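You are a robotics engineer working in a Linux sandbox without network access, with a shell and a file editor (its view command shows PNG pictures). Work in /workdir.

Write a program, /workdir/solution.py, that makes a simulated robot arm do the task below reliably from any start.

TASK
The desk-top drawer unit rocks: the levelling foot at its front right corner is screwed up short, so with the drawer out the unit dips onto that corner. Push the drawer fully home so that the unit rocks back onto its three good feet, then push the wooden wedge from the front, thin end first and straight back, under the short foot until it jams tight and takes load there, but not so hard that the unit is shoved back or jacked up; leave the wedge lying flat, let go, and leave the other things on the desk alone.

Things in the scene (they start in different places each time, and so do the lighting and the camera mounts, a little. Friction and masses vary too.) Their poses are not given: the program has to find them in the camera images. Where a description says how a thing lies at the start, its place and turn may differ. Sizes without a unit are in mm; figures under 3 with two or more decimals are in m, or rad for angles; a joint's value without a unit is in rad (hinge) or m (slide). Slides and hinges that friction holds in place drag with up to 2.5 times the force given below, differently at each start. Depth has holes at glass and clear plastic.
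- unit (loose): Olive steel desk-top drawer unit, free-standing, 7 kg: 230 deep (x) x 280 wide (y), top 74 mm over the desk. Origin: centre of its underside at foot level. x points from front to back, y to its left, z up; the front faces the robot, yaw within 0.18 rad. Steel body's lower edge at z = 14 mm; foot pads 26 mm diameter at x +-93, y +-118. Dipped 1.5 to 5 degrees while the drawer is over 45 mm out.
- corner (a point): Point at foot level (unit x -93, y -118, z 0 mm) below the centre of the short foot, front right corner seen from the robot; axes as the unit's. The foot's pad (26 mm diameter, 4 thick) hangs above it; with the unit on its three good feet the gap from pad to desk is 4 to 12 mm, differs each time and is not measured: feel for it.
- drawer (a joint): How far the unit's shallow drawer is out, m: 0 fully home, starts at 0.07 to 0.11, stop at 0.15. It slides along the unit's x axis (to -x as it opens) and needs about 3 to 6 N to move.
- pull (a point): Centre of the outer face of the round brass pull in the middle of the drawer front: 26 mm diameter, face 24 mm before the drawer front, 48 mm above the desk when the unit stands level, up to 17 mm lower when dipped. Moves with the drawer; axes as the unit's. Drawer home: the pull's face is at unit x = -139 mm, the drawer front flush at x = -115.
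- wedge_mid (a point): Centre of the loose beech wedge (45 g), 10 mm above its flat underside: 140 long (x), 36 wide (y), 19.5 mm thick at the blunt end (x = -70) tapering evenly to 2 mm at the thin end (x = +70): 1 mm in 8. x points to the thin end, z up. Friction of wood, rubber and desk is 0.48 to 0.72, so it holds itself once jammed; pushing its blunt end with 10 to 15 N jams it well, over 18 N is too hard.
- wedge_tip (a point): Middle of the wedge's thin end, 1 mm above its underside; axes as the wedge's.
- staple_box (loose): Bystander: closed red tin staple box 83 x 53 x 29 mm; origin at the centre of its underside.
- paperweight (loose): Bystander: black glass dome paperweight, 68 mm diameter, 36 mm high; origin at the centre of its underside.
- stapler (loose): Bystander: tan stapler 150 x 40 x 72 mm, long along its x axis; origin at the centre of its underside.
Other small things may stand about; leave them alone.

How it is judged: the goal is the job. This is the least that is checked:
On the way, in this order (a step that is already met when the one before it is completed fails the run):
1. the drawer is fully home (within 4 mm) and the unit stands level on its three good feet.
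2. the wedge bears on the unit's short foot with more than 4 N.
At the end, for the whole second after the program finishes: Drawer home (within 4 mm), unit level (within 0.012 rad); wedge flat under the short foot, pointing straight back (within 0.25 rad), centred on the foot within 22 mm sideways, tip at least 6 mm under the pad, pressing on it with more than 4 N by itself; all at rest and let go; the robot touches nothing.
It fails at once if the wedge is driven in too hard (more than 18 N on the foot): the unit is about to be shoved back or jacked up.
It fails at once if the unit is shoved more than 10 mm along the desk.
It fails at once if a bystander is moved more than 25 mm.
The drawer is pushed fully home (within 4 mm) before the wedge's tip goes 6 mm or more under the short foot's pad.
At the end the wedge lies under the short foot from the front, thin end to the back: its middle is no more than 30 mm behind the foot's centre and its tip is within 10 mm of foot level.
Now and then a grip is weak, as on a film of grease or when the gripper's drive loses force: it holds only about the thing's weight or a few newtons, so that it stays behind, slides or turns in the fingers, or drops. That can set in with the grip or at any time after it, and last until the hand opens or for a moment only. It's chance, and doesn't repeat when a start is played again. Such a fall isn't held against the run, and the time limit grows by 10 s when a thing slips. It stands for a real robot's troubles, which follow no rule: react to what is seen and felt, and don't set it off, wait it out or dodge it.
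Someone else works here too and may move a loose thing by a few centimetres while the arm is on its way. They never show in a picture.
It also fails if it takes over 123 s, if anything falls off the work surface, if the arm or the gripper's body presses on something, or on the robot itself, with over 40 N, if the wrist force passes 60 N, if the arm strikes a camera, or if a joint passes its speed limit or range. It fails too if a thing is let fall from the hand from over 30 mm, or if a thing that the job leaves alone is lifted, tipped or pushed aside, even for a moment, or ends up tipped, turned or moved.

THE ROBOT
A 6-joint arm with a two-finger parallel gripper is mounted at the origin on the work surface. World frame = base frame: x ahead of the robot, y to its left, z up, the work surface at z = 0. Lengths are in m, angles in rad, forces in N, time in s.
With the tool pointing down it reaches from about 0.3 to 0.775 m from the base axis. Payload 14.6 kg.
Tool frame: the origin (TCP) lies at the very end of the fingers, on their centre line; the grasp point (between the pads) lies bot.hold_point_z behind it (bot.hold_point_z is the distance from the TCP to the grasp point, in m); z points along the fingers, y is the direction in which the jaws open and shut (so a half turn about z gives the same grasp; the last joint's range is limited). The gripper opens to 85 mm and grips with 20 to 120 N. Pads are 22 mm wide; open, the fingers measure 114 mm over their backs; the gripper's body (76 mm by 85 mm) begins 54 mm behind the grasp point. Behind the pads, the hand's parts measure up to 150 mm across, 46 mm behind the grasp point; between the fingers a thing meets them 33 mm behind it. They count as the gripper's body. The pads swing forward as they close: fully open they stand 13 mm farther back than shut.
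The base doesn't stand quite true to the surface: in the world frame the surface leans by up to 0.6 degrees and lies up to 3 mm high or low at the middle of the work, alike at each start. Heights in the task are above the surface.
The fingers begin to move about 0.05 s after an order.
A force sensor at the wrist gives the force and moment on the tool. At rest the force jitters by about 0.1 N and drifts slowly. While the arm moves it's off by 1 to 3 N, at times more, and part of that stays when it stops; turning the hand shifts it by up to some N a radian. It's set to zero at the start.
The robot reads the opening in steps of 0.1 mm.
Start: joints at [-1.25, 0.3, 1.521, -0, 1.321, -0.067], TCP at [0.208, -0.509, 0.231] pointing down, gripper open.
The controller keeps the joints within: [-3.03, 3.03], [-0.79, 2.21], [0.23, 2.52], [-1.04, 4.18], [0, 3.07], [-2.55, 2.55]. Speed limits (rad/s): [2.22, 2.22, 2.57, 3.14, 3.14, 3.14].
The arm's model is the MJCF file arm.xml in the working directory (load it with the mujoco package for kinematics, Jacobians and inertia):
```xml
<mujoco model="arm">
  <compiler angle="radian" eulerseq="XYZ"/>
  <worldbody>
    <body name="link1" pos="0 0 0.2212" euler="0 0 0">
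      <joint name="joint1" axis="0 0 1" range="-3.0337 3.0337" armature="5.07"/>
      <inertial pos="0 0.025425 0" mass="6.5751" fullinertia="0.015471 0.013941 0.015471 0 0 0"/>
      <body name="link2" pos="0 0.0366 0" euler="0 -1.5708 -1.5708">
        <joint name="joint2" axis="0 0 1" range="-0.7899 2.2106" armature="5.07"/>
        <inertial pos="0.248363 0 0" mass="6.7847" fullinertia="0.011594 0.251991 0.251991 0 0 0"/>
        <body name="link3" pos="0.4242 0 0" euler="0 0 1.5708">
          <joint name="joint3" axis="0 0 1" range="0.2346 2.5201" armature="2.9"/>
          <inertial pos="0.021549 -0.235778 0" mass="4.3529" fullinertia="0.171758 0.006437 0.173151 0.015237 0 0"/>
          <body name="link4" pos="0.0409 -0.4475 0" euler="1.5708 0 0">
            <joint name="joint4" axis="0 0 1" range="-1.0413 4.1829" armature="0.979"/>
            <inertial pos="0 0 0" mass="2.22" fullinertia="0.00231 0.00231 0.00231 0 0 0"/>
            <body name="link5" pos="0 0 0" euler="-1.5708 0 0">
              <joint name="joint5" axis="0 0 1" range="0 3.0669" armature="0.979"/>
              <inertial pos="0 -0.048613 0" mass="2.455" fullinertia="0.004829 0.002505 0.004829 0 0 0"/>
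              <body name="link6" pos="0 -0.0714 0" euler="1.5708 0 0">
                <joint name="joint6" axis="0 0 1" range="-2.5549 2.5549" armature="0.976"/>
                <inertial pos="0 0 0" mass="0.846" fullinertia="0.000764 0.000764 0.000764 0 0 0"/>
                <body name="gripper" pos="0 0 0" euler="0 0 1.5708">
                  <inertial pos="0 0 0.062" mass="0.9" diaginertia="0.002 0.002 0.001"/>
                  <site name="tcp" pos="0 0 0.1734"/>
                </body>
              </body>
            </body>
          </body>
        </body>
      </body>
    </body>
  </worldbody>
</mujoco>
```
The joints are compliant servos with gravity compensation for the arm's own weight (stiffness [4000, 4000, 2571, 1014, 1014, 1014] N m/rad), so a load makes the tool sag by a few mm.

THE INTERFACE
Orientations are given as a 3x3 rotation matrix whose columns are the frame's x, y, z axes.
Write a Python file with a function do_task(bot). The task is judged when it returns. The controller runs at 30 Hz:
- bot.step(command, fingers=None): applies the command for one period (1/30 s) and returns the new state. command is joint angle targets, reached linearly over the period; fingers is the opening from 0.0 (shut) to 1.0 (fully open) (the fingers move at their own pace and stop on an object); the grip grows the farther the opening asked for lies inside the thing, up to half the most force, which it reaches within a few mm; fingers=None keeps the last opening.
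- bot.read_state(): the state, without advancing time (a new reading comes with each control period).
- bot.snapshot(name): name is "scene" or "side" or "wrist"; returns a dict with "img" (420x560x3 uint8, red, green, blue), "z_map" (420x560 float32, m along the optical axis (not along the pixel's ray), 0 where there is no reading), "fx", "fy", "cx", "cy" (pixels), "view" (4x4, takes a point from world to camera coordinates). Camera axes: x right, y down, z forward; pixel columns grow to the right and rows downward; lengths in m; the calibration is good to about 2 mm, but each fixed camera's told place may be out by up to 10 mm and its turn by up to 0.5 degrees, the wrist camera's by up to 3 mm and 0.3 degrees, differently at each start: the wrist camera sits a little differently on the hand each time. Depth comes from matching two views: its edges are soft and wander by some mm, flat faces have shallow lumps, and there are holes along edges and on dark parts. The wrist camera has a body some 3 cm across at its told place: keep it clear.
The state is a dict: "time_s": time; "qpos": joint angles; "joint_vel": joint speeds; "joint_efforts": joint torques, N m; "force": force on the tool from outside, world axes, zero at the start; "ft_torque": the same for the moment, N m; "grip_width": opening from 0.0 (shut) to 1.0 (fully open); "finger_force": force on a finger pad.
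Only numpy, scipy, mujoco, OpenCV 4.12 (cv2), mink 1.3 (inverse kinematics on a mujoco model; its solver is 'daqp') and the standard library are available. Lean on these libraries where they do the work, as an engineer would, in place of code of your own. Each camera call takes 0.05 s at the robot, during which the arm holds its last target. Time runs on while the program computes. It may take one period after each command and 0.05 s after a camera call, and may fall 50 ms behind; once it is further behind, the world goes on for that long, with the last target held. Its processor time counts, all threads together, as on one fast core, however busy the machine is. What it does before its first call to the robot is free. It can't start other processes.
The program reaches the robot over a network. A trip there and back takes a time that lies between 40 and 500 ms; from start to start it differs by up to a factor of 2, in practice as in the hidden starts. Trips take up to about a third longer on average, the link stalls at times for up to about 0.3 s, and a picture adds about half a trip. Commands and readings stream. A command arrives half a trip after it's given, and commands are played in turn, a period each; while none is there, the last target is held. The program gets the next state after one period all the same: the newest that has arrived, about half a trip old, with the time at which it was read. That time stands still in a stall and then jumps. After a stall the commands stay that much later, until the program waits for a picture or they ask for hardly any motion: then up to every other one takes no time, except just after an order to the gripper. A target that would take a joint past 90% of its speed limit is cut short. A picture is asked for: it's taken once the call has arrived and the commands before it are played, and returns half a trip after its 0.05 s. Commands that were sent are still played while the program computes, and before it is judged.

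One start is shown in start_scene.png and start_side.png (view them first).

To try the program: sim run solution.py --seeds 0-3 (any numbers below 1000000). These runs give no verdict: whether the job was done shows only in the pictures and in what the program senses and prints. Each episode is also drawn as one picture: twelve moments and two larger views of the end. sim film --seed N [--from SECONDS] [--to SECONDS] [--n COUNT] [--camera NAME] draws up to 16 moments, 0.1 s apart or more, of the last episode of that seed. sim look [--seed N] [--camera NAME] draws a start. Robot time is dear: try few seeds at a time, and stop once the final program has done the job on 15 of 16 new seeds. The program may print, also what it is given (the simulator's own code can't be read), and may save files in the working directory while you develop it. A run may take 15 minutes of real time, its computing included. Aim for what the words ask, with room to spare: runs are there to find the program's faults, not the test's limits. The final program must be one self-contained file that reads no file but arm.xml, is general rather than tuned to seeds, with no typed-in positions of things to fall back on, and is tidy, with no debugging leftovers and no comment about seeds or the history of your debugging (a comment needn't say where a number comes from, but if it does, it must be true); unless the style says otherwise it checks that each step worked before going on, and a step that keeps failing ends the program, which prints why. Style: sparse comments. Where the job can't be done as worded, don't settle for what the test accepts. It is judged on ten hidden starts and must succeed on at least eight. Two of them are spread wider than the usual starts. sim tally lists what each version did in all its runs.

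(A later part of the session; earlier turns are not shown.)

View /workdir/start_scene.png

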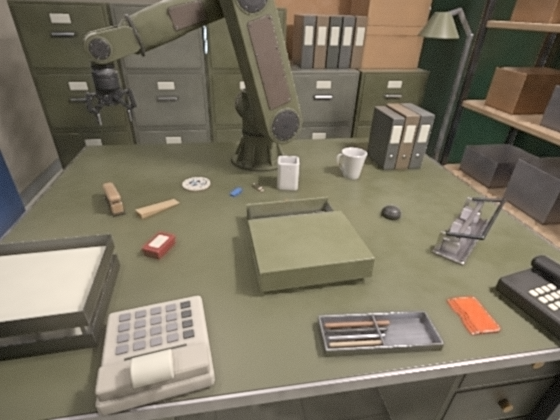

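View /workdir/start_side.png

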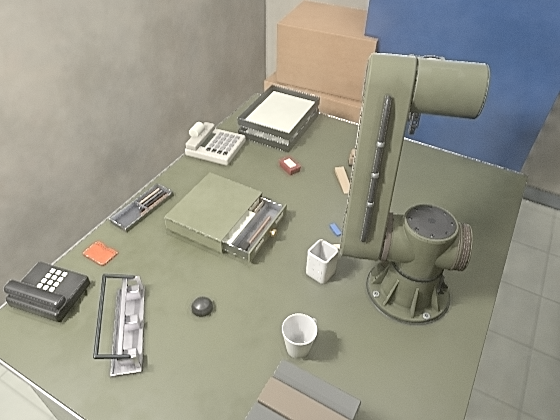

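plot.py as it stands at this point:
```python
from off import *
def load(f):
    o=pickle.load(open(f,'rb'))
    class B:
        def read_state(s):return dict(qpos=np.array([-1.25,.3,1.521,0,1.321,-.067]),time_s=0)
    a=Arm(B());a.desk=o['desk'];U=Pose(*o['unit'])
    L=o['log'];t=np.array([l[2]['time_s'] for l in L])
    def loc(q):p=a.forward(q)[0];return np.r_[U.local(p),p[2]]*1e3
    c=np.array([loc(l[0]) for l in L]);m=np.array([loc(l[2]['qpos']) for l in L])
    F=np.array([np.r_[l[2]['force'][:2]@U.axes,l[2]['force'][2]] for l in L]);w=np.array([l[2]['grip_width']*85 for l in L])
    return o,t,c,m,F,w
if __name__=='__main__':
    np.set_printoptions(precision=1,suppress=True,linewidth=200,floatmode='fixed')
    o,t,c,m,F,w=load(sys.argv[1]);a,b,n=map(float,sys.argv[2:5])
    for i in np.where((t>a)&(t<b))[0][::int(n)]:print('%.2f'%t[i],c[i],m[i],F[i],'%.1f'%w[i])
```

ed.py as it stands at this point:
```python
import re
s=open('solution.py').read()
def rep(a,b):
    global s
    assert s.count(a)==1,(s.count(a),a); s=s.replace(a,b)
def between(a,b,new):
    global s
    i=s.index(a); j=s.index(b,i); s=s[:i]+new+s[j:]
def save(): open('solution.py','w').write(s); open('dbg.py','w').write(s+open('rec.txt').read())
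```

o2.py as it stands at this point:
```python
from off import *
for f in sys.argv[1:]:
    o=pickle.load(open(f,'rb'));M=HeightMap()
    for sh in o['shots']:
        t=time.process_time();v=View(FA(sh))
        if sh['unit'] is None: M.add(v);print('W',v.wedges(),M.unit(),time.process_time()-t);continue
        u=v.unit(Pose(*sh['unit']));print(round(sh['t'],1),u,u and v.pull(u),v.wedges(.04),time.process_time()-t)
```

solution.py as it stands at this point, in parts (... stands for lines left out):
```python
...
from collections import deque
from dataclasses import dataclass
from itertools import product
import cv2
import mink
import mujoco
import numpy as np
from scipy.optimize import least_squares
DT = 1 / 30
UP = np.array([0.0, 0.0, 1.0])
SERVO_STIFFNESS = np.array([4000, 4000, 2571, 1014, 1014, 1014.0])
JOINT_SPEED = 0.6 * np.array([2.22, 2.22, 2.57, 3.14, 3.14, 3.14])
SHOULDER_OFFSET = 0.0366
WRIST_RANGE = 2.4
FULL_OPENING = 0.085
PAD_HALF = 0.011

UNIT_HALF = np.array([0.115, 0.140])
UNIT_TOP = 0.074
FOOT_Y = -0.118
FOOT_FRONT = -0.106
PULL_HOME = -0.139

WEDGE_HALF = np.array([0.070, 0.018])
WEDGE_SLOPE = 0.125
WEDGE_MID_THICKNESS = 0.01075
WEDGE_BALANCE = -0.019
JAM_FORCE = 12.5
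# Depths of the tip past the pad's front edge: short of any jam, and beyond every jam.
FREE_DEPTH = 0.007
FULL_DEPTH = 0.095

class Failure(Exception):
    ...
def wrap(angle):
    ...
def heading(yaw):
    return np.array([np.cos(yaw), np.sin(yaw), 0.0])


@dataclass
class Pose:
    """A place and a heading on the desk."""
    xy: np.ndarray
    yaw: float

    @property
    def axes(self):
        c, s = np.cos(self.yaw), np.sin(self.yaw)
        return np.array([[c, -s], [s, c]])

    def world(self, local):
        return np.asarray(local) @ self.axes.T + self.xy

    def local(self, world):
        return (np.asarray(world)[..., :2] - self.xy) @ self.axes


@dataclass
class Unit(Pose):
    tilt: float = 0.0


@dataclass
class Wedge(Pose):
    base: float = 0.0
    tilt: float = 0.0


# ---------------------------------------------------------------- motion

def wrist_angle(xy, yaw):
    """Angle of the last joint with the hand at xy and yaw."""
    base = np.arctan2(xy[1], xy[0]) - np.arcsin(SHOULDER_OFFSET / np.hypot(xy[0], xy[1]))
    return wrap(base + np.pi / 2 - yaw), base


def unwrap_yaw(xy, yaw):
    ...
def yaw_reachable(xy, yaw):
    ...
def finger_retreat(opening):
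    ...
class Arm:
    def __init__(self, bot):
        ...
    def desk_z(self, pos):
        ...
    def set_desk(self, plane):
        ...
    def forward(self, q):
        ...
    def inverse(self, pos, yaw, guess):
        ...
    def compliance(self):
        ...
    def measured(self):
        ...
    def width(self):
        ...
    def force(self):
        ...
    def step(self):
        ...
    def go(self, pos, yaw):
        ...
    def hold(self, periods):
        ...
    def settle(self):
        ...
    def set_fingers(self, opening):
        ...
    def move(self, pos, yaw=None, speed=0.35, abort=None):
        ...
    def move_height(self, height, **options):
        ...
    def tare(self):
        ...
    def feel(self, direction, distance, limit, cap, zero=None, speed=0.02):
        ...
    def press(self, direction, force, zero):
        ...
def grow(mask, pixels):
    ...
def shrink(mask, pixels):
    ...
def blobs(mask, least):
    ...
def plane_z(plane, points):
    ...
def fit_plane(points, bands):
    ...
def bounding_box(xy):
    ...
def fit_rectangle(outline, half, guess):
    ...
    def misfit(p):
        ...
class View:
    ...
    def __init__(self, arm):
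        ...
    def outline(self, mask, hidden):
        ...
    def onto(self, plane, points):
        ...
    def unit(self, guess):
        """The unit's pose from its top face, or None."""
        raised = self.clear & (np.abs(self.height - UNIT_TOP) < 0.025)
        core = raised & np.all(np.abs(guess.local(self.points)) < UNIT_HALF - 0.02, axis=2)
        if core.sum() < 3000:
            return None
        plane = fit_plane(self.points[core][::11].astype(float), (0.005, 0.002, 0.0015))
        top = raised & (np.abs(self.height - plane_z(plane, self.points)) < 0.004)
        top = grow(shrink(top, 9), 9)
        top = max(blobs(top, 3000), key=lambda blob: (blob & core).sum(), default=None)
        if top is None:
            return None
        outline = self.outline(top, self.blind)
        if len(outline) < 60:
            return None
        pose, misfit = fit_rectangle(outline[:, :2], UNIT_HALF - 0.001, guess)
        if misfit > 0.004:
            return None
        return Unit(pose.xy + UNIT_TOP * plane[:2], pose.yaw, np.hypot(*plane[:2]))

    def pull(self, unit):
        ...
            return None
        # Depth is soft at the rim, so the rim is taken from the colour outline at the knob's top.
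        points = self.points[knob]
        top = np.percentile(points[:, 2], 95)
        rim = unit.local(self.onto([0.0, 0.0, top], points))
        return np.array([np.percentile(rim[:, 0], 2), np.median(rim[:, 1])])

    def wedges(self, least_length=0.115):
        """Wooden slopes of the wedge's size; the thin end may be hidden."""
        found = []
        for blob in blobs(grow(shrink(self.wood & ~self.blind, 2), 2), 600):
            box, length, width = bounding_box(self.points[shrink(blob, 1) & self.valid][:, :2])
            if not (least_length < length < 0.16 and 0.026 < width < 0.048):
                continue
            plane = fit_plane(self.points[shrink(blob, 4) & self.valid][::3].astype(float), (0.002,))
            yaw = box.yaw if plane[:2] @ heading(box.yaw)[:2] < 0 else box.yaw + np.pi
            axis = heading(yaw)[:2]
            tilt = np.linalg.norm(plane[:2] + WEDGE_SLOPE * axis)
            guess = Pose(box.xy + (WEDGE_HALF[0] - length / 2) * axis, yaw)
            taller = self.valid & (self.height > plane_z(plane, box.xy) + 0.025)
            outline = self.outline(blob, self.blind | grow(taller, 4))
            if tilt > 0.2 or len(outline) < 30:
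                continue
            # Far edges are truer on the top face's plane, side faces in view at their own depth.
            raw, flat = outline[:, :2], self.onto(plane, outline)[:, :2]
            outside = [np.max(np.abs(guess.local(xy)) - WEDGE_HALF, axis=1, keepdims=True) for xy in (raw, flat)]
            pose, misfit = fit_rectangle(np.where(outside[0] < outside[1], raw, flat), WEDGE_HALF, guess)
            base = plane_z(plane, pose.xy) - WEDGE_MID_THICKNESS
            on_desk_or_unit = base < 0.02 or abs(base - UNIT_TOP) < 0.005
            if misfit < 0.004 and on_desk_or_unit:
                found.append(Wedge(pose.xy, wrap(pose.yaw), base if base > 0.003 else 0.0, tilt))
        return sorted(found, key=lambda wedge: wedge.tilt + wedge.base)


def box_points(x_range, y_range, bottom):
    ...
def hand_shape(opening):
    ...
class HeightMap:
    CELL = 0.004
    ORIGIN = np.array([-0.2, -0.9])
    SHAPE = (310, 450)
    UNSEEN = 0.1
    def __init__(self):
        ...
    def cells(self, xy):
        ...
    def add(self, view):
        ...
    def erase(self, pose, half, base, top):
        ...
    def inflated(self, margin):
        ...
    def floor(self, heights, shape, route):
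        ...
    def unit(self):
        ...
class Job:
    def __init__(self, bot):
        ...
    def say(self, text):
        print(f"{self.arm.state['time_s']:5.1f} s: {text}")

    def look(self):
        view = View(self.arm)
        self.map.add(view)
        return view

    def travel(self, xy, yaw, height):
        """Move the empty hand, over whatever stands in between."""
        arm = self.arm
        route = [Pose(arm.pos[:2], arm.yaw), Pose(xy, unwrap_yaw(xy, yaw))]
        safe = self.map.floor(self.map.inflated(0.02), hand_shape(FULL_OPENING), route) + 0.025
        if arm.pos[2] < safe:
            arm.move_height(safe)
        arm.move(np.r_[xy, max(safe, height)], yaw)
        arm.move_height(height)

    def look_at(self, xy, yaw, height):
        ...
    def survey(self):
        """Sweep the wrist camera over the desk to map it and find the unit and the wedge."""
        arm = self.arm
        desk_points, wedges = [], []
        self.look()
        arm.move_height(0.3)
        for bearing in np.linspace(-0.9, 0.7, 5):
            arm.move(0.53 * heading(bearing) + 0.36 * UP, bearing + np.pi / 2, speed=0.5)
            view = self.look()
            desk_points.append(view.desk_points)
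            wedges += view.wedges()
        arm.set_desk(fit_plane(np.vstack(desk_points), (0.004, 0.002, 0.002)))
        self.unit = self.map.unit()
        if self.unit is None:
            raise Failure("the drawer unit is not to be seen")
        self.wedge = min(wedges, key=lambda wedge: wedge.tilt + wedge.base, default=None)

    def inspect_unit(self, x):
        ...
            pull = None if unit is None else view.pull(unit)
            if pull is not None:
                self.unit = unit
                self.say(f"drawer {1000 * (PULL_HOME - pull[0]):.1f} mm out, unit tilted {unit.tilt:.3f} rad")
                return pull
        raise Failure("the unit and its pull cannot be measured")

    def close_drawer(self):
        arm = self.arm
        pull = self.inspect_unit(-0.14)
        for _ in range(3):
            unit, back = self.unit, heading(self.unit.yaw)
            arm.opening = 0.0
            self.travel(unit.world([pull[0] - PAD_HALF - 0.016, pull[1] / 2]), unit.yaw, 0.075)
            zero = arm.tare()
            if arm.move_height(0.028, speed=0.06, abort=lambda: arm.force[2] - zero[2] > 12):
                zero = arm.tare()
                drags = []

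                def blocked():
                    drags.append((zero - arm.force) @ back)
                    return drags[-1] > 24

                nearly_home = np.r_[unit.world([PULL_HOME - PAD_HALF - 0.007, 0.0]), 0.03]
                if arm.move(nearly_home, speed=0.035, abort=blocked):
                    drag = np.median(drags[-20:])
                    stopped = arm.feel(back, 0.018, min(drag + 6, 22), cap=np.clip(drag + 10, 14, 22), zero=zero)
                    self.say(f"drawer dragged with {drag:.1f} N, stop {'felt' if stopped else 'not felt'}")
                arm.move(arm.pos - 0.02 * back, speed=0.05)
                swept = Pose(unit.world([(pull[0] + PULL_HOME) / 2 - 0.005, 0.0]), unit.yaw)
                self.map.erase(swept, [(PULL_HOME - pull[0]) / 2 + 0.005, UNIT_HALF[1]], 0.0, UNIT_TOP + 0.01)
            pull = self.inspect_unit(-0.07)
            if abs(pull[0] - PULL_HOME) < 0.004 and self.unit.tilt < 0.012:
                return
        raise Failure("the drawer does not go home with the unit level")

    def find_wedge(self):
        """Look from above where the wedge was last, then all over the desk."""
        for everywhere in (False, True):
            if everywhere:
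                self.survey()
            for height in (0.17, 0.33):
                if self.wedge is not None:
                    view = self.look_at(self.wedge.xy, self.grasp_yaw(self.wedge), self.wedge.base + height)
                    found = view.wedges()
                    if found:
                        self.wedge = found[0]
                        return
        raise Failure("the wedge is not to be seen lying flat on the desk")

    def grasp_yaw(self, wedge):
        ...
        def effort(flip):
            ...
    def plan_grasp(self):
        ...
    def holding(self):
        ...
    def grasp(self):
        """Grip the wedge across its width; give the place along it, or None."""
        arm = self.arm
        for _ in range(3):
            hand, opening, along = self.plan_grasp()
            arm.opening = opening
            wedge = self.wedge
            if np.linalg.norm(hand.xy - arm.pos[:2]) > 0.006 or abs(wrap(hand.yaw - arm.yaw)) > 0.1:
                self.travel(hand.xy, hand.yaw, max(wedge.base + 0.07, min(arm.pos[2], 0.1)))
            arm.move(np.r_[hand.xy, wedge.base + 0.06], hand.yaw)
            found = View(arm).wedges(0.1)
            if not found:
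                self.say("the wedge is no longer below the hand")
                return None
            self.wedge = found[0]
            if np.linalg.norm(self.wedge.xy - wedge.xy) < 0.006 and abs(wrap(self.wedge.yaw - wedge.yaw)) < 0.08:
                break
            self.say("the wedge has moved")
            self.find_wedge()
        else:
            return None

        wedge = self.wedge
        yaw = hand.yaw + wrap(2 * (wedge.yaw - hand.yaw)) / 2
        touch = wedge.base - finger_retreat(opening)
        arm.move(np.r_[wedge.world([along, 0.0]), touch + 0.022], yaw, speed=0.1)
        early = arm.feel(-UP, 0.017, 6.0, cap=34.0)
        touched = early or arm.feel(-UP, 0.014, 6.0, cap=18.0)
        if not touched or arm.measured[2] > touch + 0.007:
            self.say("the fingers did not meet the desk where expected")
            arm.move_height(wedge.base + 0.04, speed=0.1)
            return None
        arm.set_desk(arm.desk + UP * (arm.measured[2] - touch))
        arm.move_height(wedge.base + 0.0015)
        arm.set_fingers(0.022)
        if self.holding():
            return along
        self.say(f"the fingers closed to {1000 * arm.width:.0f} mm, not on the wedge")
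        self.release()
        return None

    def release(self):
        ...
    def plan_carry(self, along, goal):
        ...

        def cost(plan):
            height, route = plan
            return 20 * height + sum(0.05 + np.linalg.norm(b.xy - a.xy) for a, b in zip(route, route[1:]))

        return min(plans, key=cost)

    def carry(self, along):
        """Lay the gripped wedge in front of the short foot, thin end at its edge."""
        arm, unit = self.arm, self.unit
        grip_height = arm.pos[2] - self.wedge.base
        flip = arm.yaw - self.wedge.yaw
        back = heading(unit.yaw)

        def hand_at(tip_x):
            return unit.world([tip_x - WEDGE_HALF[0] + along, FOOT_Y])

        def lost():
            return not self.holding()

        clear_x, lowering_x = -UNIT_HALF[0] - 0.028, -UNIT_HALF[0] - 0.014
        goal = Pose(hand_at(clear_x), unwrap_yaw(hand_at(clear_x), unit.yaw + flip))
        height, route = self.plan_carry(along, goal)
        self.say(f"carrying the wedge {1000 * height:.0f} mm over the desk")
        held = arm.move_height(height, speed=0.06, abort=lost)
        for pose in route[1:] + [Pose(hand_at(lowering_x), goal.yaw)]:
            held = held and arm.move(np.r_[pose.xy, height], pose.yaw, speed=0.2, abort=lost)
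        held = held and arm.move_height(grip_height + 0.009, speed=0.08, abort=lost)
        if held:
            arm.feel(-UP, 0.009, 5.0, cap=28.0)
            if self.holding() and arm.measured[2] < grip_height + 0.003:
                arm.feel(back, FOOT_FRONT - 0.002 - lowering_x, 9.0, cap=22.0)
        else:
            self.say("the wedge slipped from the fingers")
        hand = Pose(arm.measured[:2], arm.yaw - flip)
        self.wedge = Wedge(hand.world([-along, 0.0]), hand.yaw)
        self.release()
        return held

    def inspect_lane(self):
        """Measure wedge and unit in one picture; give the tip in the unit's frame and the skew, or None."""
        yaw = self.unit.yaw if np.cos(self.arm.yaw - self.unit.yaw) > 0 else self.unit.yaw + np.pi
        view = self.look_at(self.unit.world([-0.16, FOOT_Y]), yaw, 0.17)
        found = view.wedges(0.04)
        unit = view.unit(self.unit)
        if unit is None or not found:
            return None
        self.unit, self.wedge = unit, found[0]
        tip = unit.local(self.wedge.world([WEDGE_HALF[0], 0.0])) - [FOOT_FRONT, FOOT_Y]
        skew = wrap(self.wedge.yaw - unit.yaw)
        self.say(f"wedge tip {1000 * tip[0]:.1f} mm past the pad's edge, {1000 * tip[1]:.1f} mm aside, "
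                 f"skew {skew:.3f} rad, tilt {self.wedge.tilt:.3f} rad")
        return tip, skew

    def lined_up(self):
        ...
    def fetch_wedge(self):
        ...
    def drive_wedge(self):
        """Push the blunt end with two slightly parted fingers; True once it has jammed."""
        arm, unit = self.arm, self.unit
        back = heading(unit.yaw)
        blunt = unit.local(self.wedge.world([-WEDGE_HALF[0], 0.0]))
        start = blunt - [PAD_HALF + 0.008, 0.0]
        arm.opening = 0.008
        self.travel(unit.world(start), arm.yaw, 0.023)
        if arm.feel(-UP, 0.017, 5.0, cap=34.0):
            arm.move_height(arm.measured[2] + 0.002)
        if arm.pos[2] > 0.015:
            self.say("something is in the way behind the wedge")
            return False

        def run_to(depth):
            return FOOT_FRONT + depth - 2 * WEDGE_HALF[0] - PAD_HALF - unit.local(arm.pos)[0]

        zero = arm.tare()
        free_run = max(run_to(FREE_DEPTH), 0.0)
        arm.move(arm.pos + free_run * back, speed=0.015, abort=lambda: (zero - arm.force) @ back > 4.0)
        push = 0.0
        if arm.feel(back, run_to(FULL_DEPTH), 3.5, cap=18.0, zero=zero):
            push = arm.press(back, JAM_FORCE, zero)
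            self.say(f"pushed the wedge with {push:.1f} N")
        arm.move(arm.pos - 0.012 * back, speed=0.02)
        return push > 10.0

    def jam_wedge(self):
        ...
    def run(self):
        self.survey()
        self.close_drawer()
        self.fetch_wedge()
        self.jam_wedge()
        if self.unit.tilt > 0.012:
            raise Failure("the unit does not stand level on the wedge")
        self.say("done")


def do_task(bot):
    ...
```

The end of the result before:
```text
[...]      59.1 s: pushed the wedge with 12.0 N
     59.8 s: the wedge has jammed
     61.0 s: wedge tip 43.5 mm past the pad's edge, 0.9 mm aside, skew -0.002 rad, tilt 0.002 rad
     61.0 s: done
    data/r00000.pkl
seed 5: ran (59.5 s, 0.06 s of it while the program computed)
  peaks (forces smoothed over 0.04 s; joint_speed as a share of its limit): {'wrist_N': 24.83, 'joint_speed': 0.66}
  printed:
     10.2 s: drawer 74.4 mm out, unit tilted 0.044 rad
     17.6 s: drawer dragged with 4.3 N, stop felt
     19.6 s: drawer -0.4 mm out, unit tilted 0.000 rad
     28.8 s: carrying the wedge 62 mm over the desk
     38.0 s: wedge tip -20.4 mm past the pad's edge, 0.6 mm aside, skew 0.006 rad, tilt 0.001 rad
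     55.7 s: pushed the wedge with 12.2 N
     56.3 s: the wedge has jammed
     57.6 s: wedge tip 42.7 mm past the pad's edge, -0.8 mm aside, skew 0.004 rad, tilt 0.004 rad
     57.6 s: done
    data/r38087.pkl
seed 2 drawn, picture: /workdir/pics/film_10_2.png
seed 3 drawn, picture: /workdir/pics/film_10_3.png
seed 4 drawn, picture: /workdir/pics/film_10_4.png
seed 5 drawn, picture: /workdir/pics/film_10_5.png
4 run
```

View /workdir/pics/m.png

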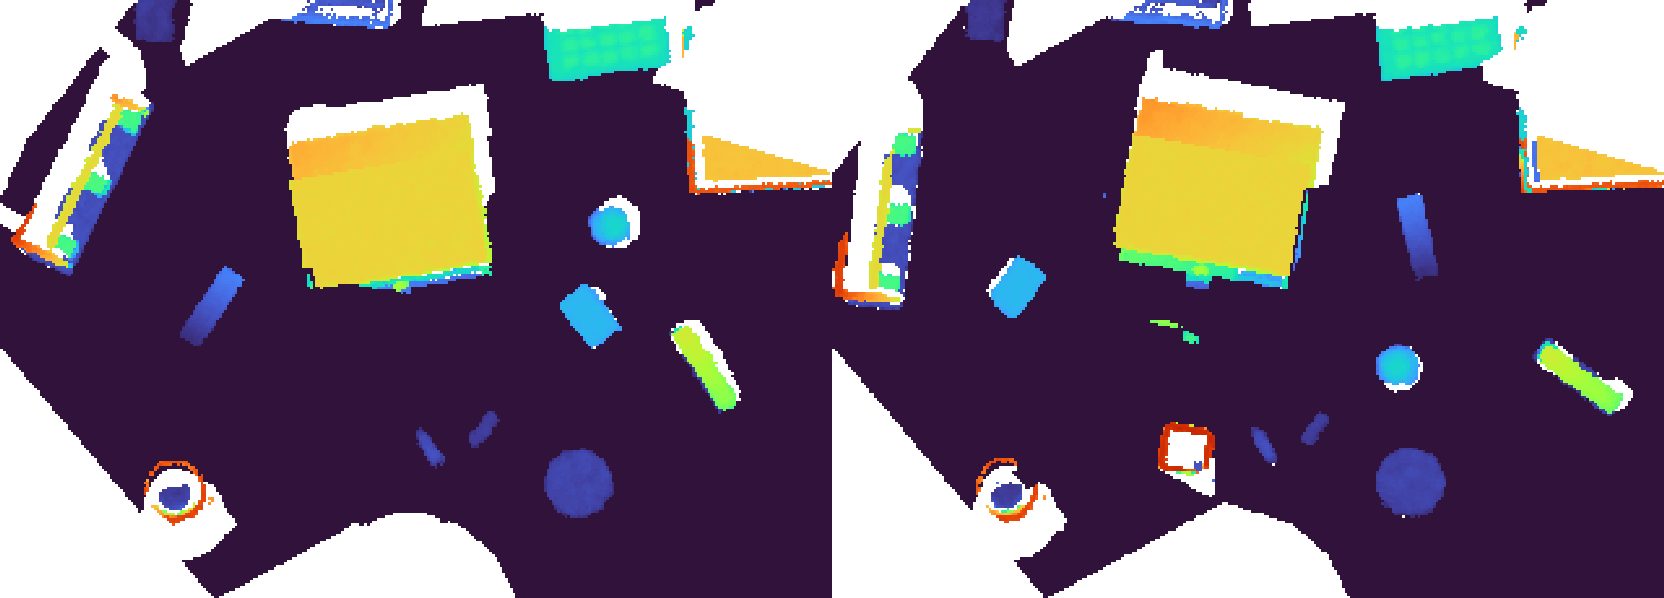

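```bash
cd /workdir; python plot.py data/r38087.pkl 26.5 37.5 5; python plot.py data/r38087.pkl 50 56.3 4
```

```text
26.52 [-219.0 -490.4   -0.7] [-219.3 -490.1    0.7] [ 2.2 -1.0 -0.3] 60.0
26.70 [-219.0 -490.4   -2.0] [-219.3 -490.2   -0.8] [ 1.9 -0.8  0.2] 60.0
26.84 [-219.0 -490.4   -2.7] [-219.3 -490.2   -1.3] [ 1.9 -0.8  0.2] 60.0
26.98 [-219.0 -490.4   -3.4] [-219.3 -490.2   -2.7] [ 1.6 -0.9  0.1] 60.0
27.20 [-219.0 -490.4   -3.4] [-219.2 -490.2   -3.7] [ 1.7 -0.7  0.1] 60.0
27.37 [-219.0 -490.4   -4.1] [-219.3 -490.2   -3.9] [ 1.7 -0.9 -0.2] 60.0
27.52 [-219.0 -490.4   -4.5] [-219.3 -490.2   -3.9] [ 1.7 -0.9  0.1] 60.0
27.70 [-219.0 -490.4   -5.5] [-219.2 -490.2   -4.8] [ 1.1 -0.7  1.2] 60.0
27.87 [-219.0 -490.4   -5.5] [-219.2 -490.3   -4.9] [-0.2  0.2  8.4] 60.0
28.02 [-219.0 -490.4   -1.3] [-219.1 -490.3   -4.9] [-3.2  2.6 15.8] 60.0
28.18 [-219.0 -490.4    1.5] [-219.2 -490.2   -4.8] [ 1.1 -0.1  1.1] 60.0
28.37 [-219.0 -490.4    1.5] [-219.2 -490.3    1.5] [ 2.1 -1.2  1.0] 60.0
28.52 [-219.0 -490.4    1.5] [-219.2 -490.2    1.2] [ 1.7 -1.0 -0.1] 46.9
28.69 [-219.0 -490.4    1.5] [-219.1 -490.3    1.5] [-0.0  0.4  6.6] 34.0
28.86 [-219.0 -490.4    3.1] [-219.1 -490.3    1.5] [0.4 0.0 5.5] 34.0
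29.02 [-219.0 -490.4   11.5] [-219.1 -490.3    1.5] [ 0.9 -0.1  4.5] 34.0
29.20 [-219.0 -490.4   24.5] [-219.5 -490.0    5.7] [ 1.9 -1.3 -1.4] 34.0
29.35 [-219.0 -490.4   38.9] [-219.5 -490.0   15.6] [ 1.1 -1.1 -0.8] 34.0
29.53 [-219.0 -490.4   51.9] [-219.4 -490.1   31.4] [ 2.4 -1.1 -1.3] 34.0
29.68 [-219.0 -490.4   60.3] [-219.3 -490.2   44.4] [ 1.9 -0.8 -0.7] 34.0
29.85 [-219.0 -489.0   61.9] [-219.2 -490.2   56.0] [ 1.6 -1.4 -0.6] 34.0
30.02 [-219.5 -474.4   61.9] [-219.1 -490.3   62.0] [ 1.6 -1.0  0.1] 34.0
30.18 [-220.4 -446.5   61.9] [-219.4 -485.4   61.6] [ 2.5 -0.8 -0.3] 34.0
30.33 [-221.6 -408.5   61.9] [-220.1 -467.5   61.4] [ 1.6 -2.3  0.0] 34.0
30.53 [-223.0 -363.4   61.9] [-221.4 -428.2   61.4] [ 1.7 -2.0 -0.5] 34.0
30.69 [-224.5 -314.6   61.9] [-222.7 -388.2   61.4] [ 1.7 -0.8  0.2] 34.0
30.84 [-226.1 -265.1   61.9] [-224.1 -345.6   61.5] [ 2.3 -0.9 -0.1] 34.0
31.00 [-227.6 -218.1   61.9] [-225.2 -306.8   61.6] [ 2.3 -0.0  0.6] 34.0
31.20 [-228.9 -176.9   61.9] [-227.3 -247.0   61.5] [ 1.8 -1.3 -1.1] 34.0
31.37 [-229.9 -144.5   61.9] [-228.7 -201.5   61.5] [ 2.7 -1.5 -0.3] 34.0
31.52 [-230.6 -124.2   61.9] [-229.9 -164.8   61.6] [1.0 0.2 0.5] 34.0
31.69 [-230.2 -118.8   61.9] [-230.7 -135.8   61.5] [ 1.0  0.9 -0.7] 34.0
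31.87 [-219.0 -118.8   61.9] [-231.2 -119.5   61.5] [ 0.5 -0.3 -0.6] 34.0
32.03 [-216.8 -118.7   58.8] [-228.1 -118.4   61.4] [ 0.4 -0.6 -0.5] 34.0
32.19 [-216.8 -118.7   43.8] [-216.6 -118.7   61.6] [ 3.2 -0.3 -0.8] 34.0
32.35 [-216.8 -118.7   25.0] [-216.5 -118.7   56.1] [0.4 0.1 0.4] 34.0
32.52 [-216.8 -118.7   11.9] [-216.9 -118.8   37.8] [ 0.5 -0.1 -0.3] 34.0
32.70 [-216.8 -118.7   10.5] [-217.3 -118.8   18.2] [ 0.5 -0.2 -1.1] 34.0
32.83 [-216.8 -118.7   10.5] [-217.6 -118.8    9.7] [ 0.9 -0.2 -1.3] 34.0
33.03 [-216.8 -118.7   10.5] [-217.3 -118.8    9.9] [ 0.6 -0.3 -0.4] 34.0
33.18 [-216.8 -118.7    9.3] [-217.2 -118.8   10.1] [ 0.9 -0.2 -0.5] 34.0
33.35 [-216.8 -118.7    9.2] [-217.1 -118.8   10.1] [-0.0 -0.1  0.8] 34.0
33.52 [-216.8 -118.7    8.1] [-217.2 -118.8    8.7] [ 0.7 -0.2 -0.7] 34.0
33.69 [-216.8 -118.7    8.0] [-217.1 -118.8    8.8] [ 0.9 -0.1  0.5] 34.0
33.86 [-216.8 -118.7    6.9] [-217.2 -118.8    7.5] [ 0.8 -0.2 -0.5] 34.0
33.94 [-216.8 -118.7    6.8] [-217.2 -118.8    7.6] [ 1.0 -0.1 -0.2] 34.0
34.17 [-216.8 -118.7    5.7] [-217.2 -118.8    6.3] [ 0.8  0.0 -0.3] 34.0
34.36 [-216.8 -118.7    5.6] [-217.1 -118.8    5.9] [ 1.6  0.2 -1.7] 34.0
34.52 [-216.8 -118.7    4.5] [-217.2 -118.8    5.2] [ 0.6 -0.2 -0.7] 34.0
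34.70 [-216.8 -118.7    4.0] [-217.1 -118.8    4.3] [ 0.7  0.2 -0.6] 34.0
34.85 [-216.8 -118.7    3.3] [-217.2 -118.8    4.0] [ 0.9 -0.1 -0.3] 34.0
35.02 [-216.8 -118.7    2.4] [-217.2 -118.8    2.8] [ 0.5 -0.3 -1.0] 34.0
35.17 [-216.8 -118.7    2.1] [-217.2 -118.8    2.9] [ 0.6  0.0 -0.4] 34.0
35.37 [-216.8 -118.7    1.5] [-217.1 -118.8    1.7] [0.5 0.2 0.7] 34.0
35.52 [-216.8 -118.7    1.5] [-217.1 -118.8    1.6] [ 0.2 -0.3  3.5] 34.0
35.69 [-216.8 -118.7    1.5] [-217.1 -118.8    1.5] [-2.9 -0.2  8.9] 34.0
35.85 [-214.2 -118.7    1.5] [-217.1 -118.8    1.5] [-2.5 -0.3  9.4] 34.0
36.03 [-214.1 -118.7    1.5] [-216.5 -118.8    1.5] [-13.2   0.1  20.6] 34.0
36.19 [-213.7 -118.7    1.5] [-215.2 -118.7    1.5] [-8.4 -0.0 15.1] 34.0
36.35 [-213.7 -118.7    1.5] [-214.9 -118.7    1.5] [-9.6 -0.1 15.5] 34.0
36.52 [-213.7 -118.7    1.5] [-214.1 -118.7    1.2] [ 1.0 -0.1 -0.0] 49.7
36.66 [-213.7 -118.7    1.5] [-214.0 -118.8    1.1] [1.0 0.0 0.1] 50.0
36.86 [-213.7 -118.7   10.5] [-214.1 -118.8    1.1] [ 1.1 -0.1 -0.2] 50.0
37.02 [-213.7 -118.7   28.8] [-214.3 -118.8    2.1] [-0.4 -0.3 -3.8] 50.0
37.19 [-212.8 -118.7   37.9] [-214.5 -118.8   15.3] [-1.2 -0.5 -1.6] 50.0
37.19 [-208.1 -118.7   70.1] [-214.5 -118.8   15.3] [-1.2 -0.5 -1.6] 50.0
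37.48 [-201.8 -118.6  114.2] [-213.7 -118.7   31.7] [ 0.8 -0.4 -0.3] 50.0
50.02 [-231.5 -119.3    6.0] [-234.0 -119.3    5.6] [-0.6 -0.4  0.9] 8.0
50.17 [-230.3 -119.3    6.0] [-232.3 -119.4    5.6] [-0.4 -0.0  0.8] 8.0
50.30 [-229.4 -119.3    6.0] [-231.8 -119.4    5.6] [ 0.0 -0.1  0.7] 8.0
50.43 [-229.0 -119.3    6.0] [-230.4 -119.3    5.6] [-0.0 -0.2  0.8] 8.0
50.52 [-227.4 -119.3    6.0] [-229.8 -119.4    5.7] [0.1 0.2 0.0] 8.0
50.67 [-227.2 -119.3    6.0] [-229.5 -119.4    5.6] [-0.7  0.0  0.5] 8.0
50.83 [-225.3 -119.3    6.0] [-227.6 -119.4    5.7] [ 0.5 -0.2 -0.5] 8.0
50.96 [-225.1 -119.3    6.0] [-227.5 -119.4    5.6] [-0.1 -0.1  0.3] 8.0
51.08 [-223.6 -119.3    6.0] [-225.9 -119.4    5.7] [-0.6 -0.0 -0.2] 8.0
51.23 [-222.9 -119.3    6.0] [-225.4 -119.4    5.6] [ 0.4 -0.2  0.0] 8.0
51.37 [-221.8 -119.3    6.0] [-223.7 -119.4    5.6] [-0.4 -0.4 -0.3] 8.0
51.49 [-220.7 -119.3    6.0] [-223.2 -119.4    5.6] [ 0.4 -0.2 -0.2] 8.0
51.62 [-219.8 -119.3    6.0] [-222.1 -119.4    5.6] [-0.4  0.2  0.7] 8.0
51.76 [-218.5 -119.3    6.0] [-220.9 -119.4    5.7] [ 0.4  0.0 -0.1] 8.0
51.89 [-218.3 -119.3    6.0] [-220.3 -119.4    5.6] [0.8 0.1 0.1] 8.0
52.00 [-217.1 -119.3    6.0] [-219.2 -119.4    5.6] [-0.4 -0.2  0.4] 8.0
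52.15 [-216.2 -119.3    6.0] [-218.7 -119.4    5.6] [-0.2 -0.3  0.3] 8.0
52.30 [-215.0 -119.3    6.0] [-217.4 -119.4    5.6] [-1.7 -0.1  0.4] 8.0
52.43 [-214.4 -119.3    6.0] [-216.9 -119.4    5.5] [-2.0 -0.3  1.9] 8.0
52.52 [-214.4 -119.3    6.0] [-216.4 -119.4    5.5] [-7.6 -0.4  5.7] 8.0
52.67 [-214.4 -119.3    6.0] [-216.0 -119.4    5.4] [-11.6  -0.4  10.6] 8.0
52.83 [-214.4 -119.3    6.0] [-216.0 -119.4    5.4] [-9.3 -0.2  7.3] 8.0
52.96 [-214.1 -119.3    6.2] [-216.0 -119.4    5.4] [-9.2 -0.3  7.3] 8.0
53.08 [-213.2 -119.2    6.8] [-216.1 -119.4    5.4] [-9.2 -0.4  7.6] 8.0
53.22 [-213.2 -119.2    6.8] [-215.8 -119.4    5.5] [-7.4 -0.5  1.0] 8.0
53.34 [-213.2 -119.2    6.8] [-215.4 -119.4    5.7] [-8.0 -0.3 -1.0] 8.0
53.48 [-213.2 -119.2    6.8] [-215.3 -119.4    5.7] [-7.6 -0.4 -1.0] 8.0
53.62 [-212.8 -119.2    7.0] [-215.3 -119.4    5.7] [-7.7 -0.1 -0.9] 8.0
53.77 [-212.4 -119.2    7.1] [-215.3 -119.4    5.7] [-7.5 -0.3 -0.9] 8.0
53.90 [-212.4 -119.2    7.1] [-215.1 -119.4    5.8] [-9.5 -0.5 -1.0] 8.0
54.00 [-212.4 -119.2    7.1] [-215.0 -119.4    5.8] [-10.4  -0.5  -1.1] 8.0
54.00 [-212.4 -119.2    7.1] [-215.0 -119.4    5.8] [-10.4  -0.5  -1.1] 8.0
54.28 [-212.4 -119.2    7.1] [-215.0 -119.4    5.7] [-9.9 -0.2 -1.1] 8.0
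54.43 [-212.3 -119.2    7.2] [-215.0 -119.4    5.7] [-9.6 -0.4 -1.0] 8.0
54.53 [-212.0 -119.2    7.2] [-215.0 -119.4    5.7] [-9.7 -0.4 -0.9] 8.0
54.70 [-212.0 -119.2    7.2] [-215.0 -119.4    5.7] [-10.7  -0.5  -1.0] 8.0
54.83 [-212.0 -119.2    7.2] [-214.9 -119.4    5.8] [-11.5  -0.2  -1.0] 8.0
54.84 [-212.0 -119.2    7.2] [-214.9 -119.4    5.8] [-11.2  -0.4  -1.0] 8.0
55.08 [-212.0 -119.2    7.2] [-214.9 -119.4    5.7] [-11.1  -0.2  -1.1] 8.0
55.23 [-212.0 -119.2    7.2] [-214.9 -119.4    5.7] [-10.7  -0.4  -1.1] 8.0
55.37 [-211.9 -119.2    7.2] [-214.9 -119.4    5.7] [-10.9  -0.3  -1.2] 8.0
55.49 [-211.9 -119.2    7.2] [-214.9 -119.4    5.7] [-11.1  -0.2  -0.9] 8.0
55.62 [-211.9 -119.2    7.2] [-214.9 -119.4    5.7] [-11.4  -0.3  -1.2] 8.0
55.77 [-212.0 -119.2    7.2] [-214.9 -119.4    5.7] [-11.1  -0.3  -1.0] 8.0
55.90 [-214.2 -119.2    7.2] [-214.9 -119.4    5.7] [-11.3  -0.3  -0.9] 8.0
56.03 [-217.9 -119.2    7.2] [-214.9 -119.4    5.7] [-9.2 -0.4 -1.5] 8.0
56.12 [-221.7 -119.2    7.2] [-215.1 -119.4    6.0] [-1.8 -0.6 -1.9] 8.0
56.27 [-223.8 -119.2    7.2] [-217.6 -119.3    6.8] [ 0.8 -0.2 -0.0] 8.0
```

```bash
cd /workdir; cat > e3.py <<'E'
from ed import *
rep("""    base: float = 0.0
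    tilt: float = 0.0
""","""    base: float = 0.0
    tilt: float = 0.0
    whole: bool = True

    @property
    def tip(self):
        return self.world([WEDGE_HALF[0], 0.0])
""")
rep("""class Unit(Pose):
    tilt: float = 0.0
""","""class Unit(Pose):
    tilt: float = 0.0

    def covers(self, xy, margin):
        return bool(np.all(np.abs(self.local(xy)) < UNIT_HALF + margin))
""")
between("    def wedges(","            taller =",'''    def wedges(self):
        """Wooden slopes of the wedge's size, flattest first; the thin end may be hidden."""
        found = []
        for blob in blobs(grow(shrink(self.wood & ~self.blind, 2), 2), 600):
            face = self.points[shrink(blob, 4) & self.valid][::3].astype(float)
            if len(face) < 50:
                continue
            plane = fit_plane(face, (0.002,))
            box, length, width = bounding_box(self.points[shrink(blob, 1) & self.valid][:, :2])
            quarters = round((np.arctan2(-plane[1], -plane[0]) - box.yaw) / (np.pi / 2))
            if quarters % 2:
                length, width = width, length
            if not (0.03 < length < 0.16 and 0.026 < width < 0.048):
                continue
            yaw = box.yaw + quarters * np.pi / 2
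            axis = heading(yaw)[:2]
            tilt = np.linalg.norm(plane[:2] + WEDGE_SLOPE * axis)
            guess = Pose(box.xy + (WEDGE_HALF[0] - length / 2) * axis, yaw)
''')
rep("tilt > 0.2 or","tilt > 0.11 or")
rep("else 0.0, tilt))","else 0.0, tilt, length > 0.115))")
rep("            wedges += view.wedges()\n","            wedges += view.wedges()\n")
rep("self.wedge = min(wedges, key=lambda wedge: wedge.tilt + wedge.base, default=None)","self.wedge = self.choose(wedges)")
rep("""    def travel(self""","""    def choose(self, wedges):
        \"\"\"The flattest wedge that is in full view or runs on under the unit, or None.\"\"\"
        usable = [wedge for wedge in wedges if wedge.whole or self.unit.covers(wedge.tip, 0.0)]
        return min(usable, key=lambda wedge: wedge.tilt + wedge.base, default=None)

    def travel(self""")
rep("size, flattest first; the","size; the")
rep("        return sorted(found, key=lambda wedge: wedge.tilt + wedge.base)\n","        return found\n")
rep("""                    found = view.wedges()
                    if found:
                        self.wedge = found[0]
""","""                    found = self.choose(view.wedges())
                    if found:
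                        self.wedge = found
""")
rep("""View(arm).wedges(0.1)""","self.choose(View(arm).wedges())")
rep("""                return None
            self.wedge = found[0]""","""                return None
            self.wedge = found""")
rep("view.wedges(0.04)","self.choose(view.wedges())")
rep("unit, found[0]","unit, found")
rep("self.wedge.world([WEDGE_HALF[0], 0.0])","self.wedge.tip")
between("    def close_drawer","    def find_wedge",'''    def push_drawer(self, pull):
        """Push the pull with the side of the shut fingers until the drawer meets its stop."""
        arm, unit = self.arm, self.unit
        back = heading(unit.yaw)
        start = Pose(unit.world([pull[0] - PAD_HALF - 0.014, pull[1] / 2]), unit.yaw)
        shape = hand_shape(0.0)
        if self.map.floor(self.map.inflated(0.0), shape[shape[:, 2] > 0], [start, start]) > 0.07:
            raise Failure("there is no room for the hand in front of the drawer")
        arm.opening = 0.0
        self.travel(start.xy, start.yaw, 0.075)
        zero = arm.tare()
        if not arm.move_height(PUSH_HEIGHT, speed=0.05, abort=lambda: arm.force[2] - zero[2] > 10):
            self.say("something is in the way in front of the pull")
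            return
        zero = arm.tare()
        drags = []

        def blocked():
            drags.append((zero - arm.force) @ back)
            return drags[-1] > 24

        nearly_home = np.r_[unit.world([PULL_HOME - PAD_HALF - 0.007, 0.0]), PUSH_HEIGHT]
        if arm.move(nearly_home, speed=0.035, abort=blocked):
            drag = np.median(drags[-20:] or 0.0)
            stopped = arm.feel(back, 0.018, min(drag + 6, 22), cap=np.clip(drag + 10, 14, 22), zero=zero)
            self.say(f"drawer dragged with {drag:.1f} N, stop {'felt' if stopped else 'not felt'}")
        arm.move(arm.pos - 0.02 * back, speed=0.05)

    def close_drawer(self):
        pull = self.inspect_unit(-0.14)
        reach = -pull[0] - UNIT_HALF[0] + 0.01
        for _ in range(3):
            self.push_drawer(pull)
            pull = self.inspect_unit(-0.07)
            if abs(pull[0] - PULL_HOME) < 0.0035 and self.unit.tilt < LEVEL:
                break
        else:
            raise Failure("the drawer does not go home with the unit level")
        # The open drawer lingers in the map where the unit now hides the desk.
        vacated = Pose(self.unit.world([-UNIT_HALF[0] - reach / 2, 0.0]), self.unit.yaw)
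        self.map.erase(vacated, [reach / 2, UNIT_HALF[1] + 0.005], 0.0, UNIT_TOP + 0.02)
        knob = Pose(self.unit.world([PULL_HOME + 0.012, 0.0]), self.unit.yaw)
        self.map.erase(knob, [0.013, 0.014], PULL_TOP, UNIT_TOP)

''')
rep("[start, start]) > 0.07:","[start, start]) > PUSH_HEIGHT + 0.003:")
rep("shape[shape[:, 2] > 0]","shape[shape[:, 2] > 0.05]")
rep("PULL_HOME = -0.139\n","PULL_HOME = -0.139\nPULL_TOP = 0.061\nPUSH_HEIGHT = 0.029\nLEVEL = 0.012\n")
rep("self.unit.tilt > 0.012","self.unit.tilt > LEVEL")
between("        held = arm.move_height(height, speed=0.06","        hand = Pose(arm.measured",'''        held = arm.move_height(height, speed=0.06, abort=lost)
        for pose in route[1:] + [Pose(hand_at(lowering_x), goal.yaw)]:
            held = held and arm.move(np.r_[pose.xy, height], pose.yaw, speed=0.2, abort=lost)
        if held:
            self.set_down(grip_height, back * (FOOT_FRONT - 0.006 - lowering_x))
        else:
            self.say("the wedge slipped from the fingers")
''')
rep("""    def carry(self, along):
""","""    def draw_out(self):
        \"\"\"Slide the gripped wedge out from under the unit, so that it can be lifted.\"\"\"
        out = -heading(self.wedge.yaw)
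        way = next(d for d in np.arange(0, 0.5, 0.005) if not self.unit.covers(self.wedge.tip + d * out[:2], 0.008))
        if way > 0 and self.wedge.base == 0:
            self.arm.move_height(self.arm.pos[2] + 0.001)
            if self.arm.feel(out, way, 20.0, cap=25.0):
                self.release()
                raise Failure("the wedge is stuck askew under the unit")

    def set_down(self, grip_height, tuck):
        \"\"\"Lower the wedge, tucking its thin end under the unit's edge just above the desk.\"\"\"
        arm = self.arm
        zero = arm.tare()

        def landed():
            return arm.force[2] - zero[2] > 8 or not self.holding()

        if not arm.move_height(grip_height + 0.009, speed=0.04, abort=landed):
            return
        if not arm.feel(-UP, 0.006, 4.0, cap=28.0) and self.holding():
            distance = np.linalg.norm(tuck)
            arm.feel(tuck / distance, distance, 5.0, cap=22.0)
            arm.move_height(grip_height + 0.001)

    def carry(self, along):
""")
rep("""        back = heading(unit.yaw)

        def hand_at""","""        back = heading(unit.yaw)
        self.draw_out()

        def hand_at""")
rep("""        self.travel(unit.world(start), arm.yaw, 0.023)
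        if arm.feel(-UP, 0.017, 5.0, cap=34.0):
            arm.move_height(arm.measured[2] + 0.002)
        if arm.pos[2] > 0.015:
            self.say("something is in the way behind the wedge")
            return False
""","""        hand = Pose(unit.world(start), arm.yaw)
        self.map.erase(self.wedge, WEDGE_HALF + 0.007, 0.0, 0.026)
        floor = self.map.floor(self.map.inflated(0.004), hand_shape(arm.opening), [hand, hand])
        self.travel(hand.xy, hand.yaw, 0.023)
        if arm.feel(-UP, 0.023 - np.clip(floor + 0.003, 0.006, 0.014), 5.0, cap=34.0):
            self.say("something is in the way behind the wedge")
            return False
""")
save()
E
python e3.py
cat > rec.txt <<'E'

class _Rec:
    def __init__(s,b): s.b=b; s.log=[]; s.shots=[]; s.hold_point_z=b.hold_point_z; s.hook=None
    def read_state(s): return s.b.read_state()
    def step(s,q,f=None):
        if s.hook: f=s.hook(s,f)
        st=s.b.step(q,f); s.log.append((np.array(q),f,st)); return st
    def snapshot(s,n):
        r=s.b.snapshot(n); a=s.job.arm; s.shots.append(dict(r,pos=a.pos.copy(),desk=a.desk.copy(),yaw=a.yaw,t=a.state['time_s'],unit=None if s.job.unit is None else (s.job.unit.xy,s.job.unit.yaw))); return r
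def _pre(job,r): pass
def _post(job,r): pass
def do_task(bot):
    import pickle,traceback,os,time
    r=_Rec(bot); job=r.job=Job(r); _pre(job,r)
    try: job.run(); _post(job,r)
    except Failure as e: job.say(f"giving up: {e}")
    except Exception: print(traceback.format_exc())
    n='data/r%05d.pkl'%(int(abs(r.log[30][2]['force'][0])*1e7)%100000); print(n)
    pickle.dump(dict(log=r.log,shots=r.shots,grid=job.map.grid,desk=job.arm.desk,unit=None if job.unit is None else (job.unit.xy,job.unit.yaw)),open(n,'wb'))
E
cat solution.py rec.txt > dbg.py
cat dbg.py - > t1.py <<'E'
def _post(job,r):
    job.arm.hold(60); job.say('re-push'); job.drive_wedge(); job.inspect_lane()
E
sed -i 's/v.wedges(.04)/v.wedges()/' o2.py; python o2.py data/r38087.pkl data/r68794.pkl | cut -c1-420 | sed 's/np.float64//g'; sim run t1.py --seeds 6-7
```

```text
W [] None 0.05275634100000004
W [Wedge(xy=array([ 0.42886509, -0.33910683]), yaw=(-1.291933146143545), base=0.0, tilt=(0.002781453066926558), whole=True)] None 0.050178343000000014
W [Wedge(xy=array([ 0.42716234, -0.33917915]), yaw=(-1.2925309236489775), base=0.0, tilt=(0.008641037717796892), whole=True)] None 0.036699433999999975
W [Wedge(xy=array([ 0.42541083, -0.33850533]), yaw=(-1.281291659159865), base=0.0, tilt=(0.016232497981989242), whole=True)] None 0.041354647999999994
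W [] Unit(xy=array([0.67783459, 0.15001381]), yaw=(-0.08314135922923782), tilt=0.0) 0.03251071200000011
W [] Unit(xy=array([0.67800012, 0.15000002]), yaw=(-0.08314135922923782), tilt=0.0) 0.03114328199999994
10.2 Unit(xy=array([0.68052735, 0.14927957]), yaw=(-0.07933304297342084), tilt=(0.04392079812699969)) [-0.21343679 -0.0040205 ] [] 0.04166712600000011
19.6 Unit(xy=array([0.68054695, 0.14921292]), yaw=(-0.07556747077144282), tilt=(0.0004721091820792005)) [-0.1386142  -0.00169398] [] 0.04346284799999989
21.6 None None [Wedge(xy=array([ 0.42665217, -0.33994176]), yaw=(-1.2897046277984305), base=0.0, tilt=(0.0003030171726483073), whole=True)] 0.03701131499999999
23.0 None None [Wedge(xy=array([ 0.42680133, -0.34047442]), yaw=(-1.290632105897612), base=0.0, tilt=(0.0023755393359947865), whole=True)] 0.03638026900000013
38.0 Unit(xy=array([0.68025629, 0.1473292 ]), yaw=(-0.08306840901099992), tilt=(0.0023556540705105605)) [-0.13855914 -0.00477109] [Wedge(xy=array([0.47474495, 0.04615826]), yaw=(-0.0767000571457146), base=0.0, tilt=(0.001189457986221506), whole=True)] 0.051309665000000004
57.6 Unit(xy=array([0.68004246, 0.1485447 ]), yaw=(-0.0822080686735217), tilt=(0.00022884856487099338)) [-0.13827453 -0.00595598] [Wedge(xy=array([0.53737425, 0.04084082]), yaw=(-0.07792001897015943), base=0.0, tilt=(0.004491009182620467), whole=False)] 0.05025654600000018
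W [] None 0.04389220100000002
W [] None 0.04000430799999988
W [Wedge(xy=array([ 0.58819828, -0.28337852]), yaw=(-2.916941851454232), base=0.0, tilt=(0.013819053487433853), whole=True)] None 0.043771339000000076
W [Wedge(xy=array([ 0.53685369, -0.29639023]), yaw=(-2.902118885074543), base=0.0, tilt=(0.03284740141580198), whole=False)] Unit(xy=array([ 0.66778375, -0.0012973 ]), yaw=(-0.16514874446632088), tilt=0.0) 0.040045686000000025
W [] Unit(xy=array([0.6741358 , 0.02472455]), yaw=(-0.1853478892281899), tilt=0.0) 0.03211002900000004
W [] Unit(xy=array([0.67513245, 0.02430957]), yaw=(-0.17759609308524205), tilt=0.0) 0.03172588999999992
9.6 Unit(xy=array([0.67571451, 0.02959356]), yaw=(-0.17064009835233204), tilt=(0.07519654123393363)) [-0.24400622 -0.00377686] [] 0.04928746199999989
19.9 Unit(xy=array([0.67576892, 0.02945514]), yaw=(-0.17520909138354085), tilt=(0.0003986073999786163)) [-0.13827236 -0.00237642] [] 0.050952251000000004
21.5 None None [Wedge(xy=array([ 0.58794468, -0.2818116 ]), yaw=(-2.9168112420264896), base=0.0, tilt=(0.004689459388714398), whole=True)] 0.03542359199999989
23.0 None None [Wedge(xy=array([ 0.58856424, -0.28239   ]), yaw=(-2.914590190740942), base=0.0, tilt=(0.004449621498614559), whole=True)] 0.03653308899999996
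44.3 Unit(xy=array([0.67863518, 0.02966125]), yaw=(-0.17144077454847495), tilt=(0.0006942689530483975)) [-0.14165009 -0.00452322] [Wedge(xy=array([ 0.47828822, -0.05503348]), yaw=(-0.18407519030758923), base=0.0, tilt=(0.0038015404718488247), whole=True)] 0.05476614699999982
77.3 Unit(xy=array([0.67858595, 0.02854898]), yaw=(-0.17140076608857985), tilt=(0.0005527609672450454)) [-0.14138846 -0.00356496] [Wedge(xy=array([ 0.56254824, -0.06948411]), yaw=(-0.18724220722130447), base=0.0, tilt=(0.005345472600195207), whole=False)] 0.05439514000000001
seed 6: ran (86.26 s)
  peaks (forces smoothed over 0.04 s; joint_speed as a share of its limit): {'wrist_N': 23.63, 'joint_speed': 0.54}
  printed:
     10.7 s: drawer 110.8 mm out, unit tilted 0.060 rad
     21.0 s: drawer dragged with 4.2 N, stop felt
     22.9 s: drawer -1.6 mm out, unit tilted 0.000 rad
     33.0 s: carrying the wedge 24 mm over the desk
     45.9 s: wedge tip -6.3 mm past the pad's edge, -1.8 mm aside, skew -0.003 rad, tilt 0.003 rad
     69.4 s: pushed the wedge with 12.5 N
     70.1 s: the wedge has jammed
     71.5 s: wedge tip 61.6 mm past the pad's edge, -0.9 mm aside, skew 0.005 rad, tilt 0.021 rad
     71.5 s: done
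     74.0 s: re-push
     82.2 s: pushed the wedge with 12.4 N
     84.2 s: wedge tip 62.0 mm past the pad's edge, 0.3 mm aside, skew 0.002 rad, tilt 0.066 rad
    data/r61828.pkl
seed 7: ran (73.49 s, 0.06 s of it while the program computed)
  peaks (forces smoothed over 0.04 s; joint_speed as a share of its limit): {'wrist_N': 23.13, 'joint_speed': 0.59}
  printed:
      9.6 s: drawer 85.8 mm out, unit tilted 0.072 rad
     17.4 s: drawer dragged with 3.1 N, stop felt
     19.5 s: drawer 1.2 mm out, unit tilted 0.000 rad
     27.5 s: carrying the wedge 24 mm over the desk
     38.0 s: wedge tip -7.2 mm past the pad's edge, 1.1 mm aside, skew 0.001 rad, tilt 0.001 rad
     58.0 s: pushed the wedge with 12.1 N
     58.7 s: the wedge has jammed
     60.0 s: wedge tip 76.4 mm past the pad's edge, 1.1 mm aside, skew -0.006 rad, tilt 0.007 rad
     60.0 s: done
     62.4 s: re-push
     69.7 s: pushed the wedge with 12.3 N
     71.7 s: wedge tip 76.7 mm past the pad's edge, 0.2 mm aside, skew -0.009 rad, tilt 0.006 rad
    data/r25337.pkl
seed 6 drawn, picture: /workdir/pics/film_12_6.png
seed 7 drawn, picture: /workdir/pics/film_12_7.png
2 run
```

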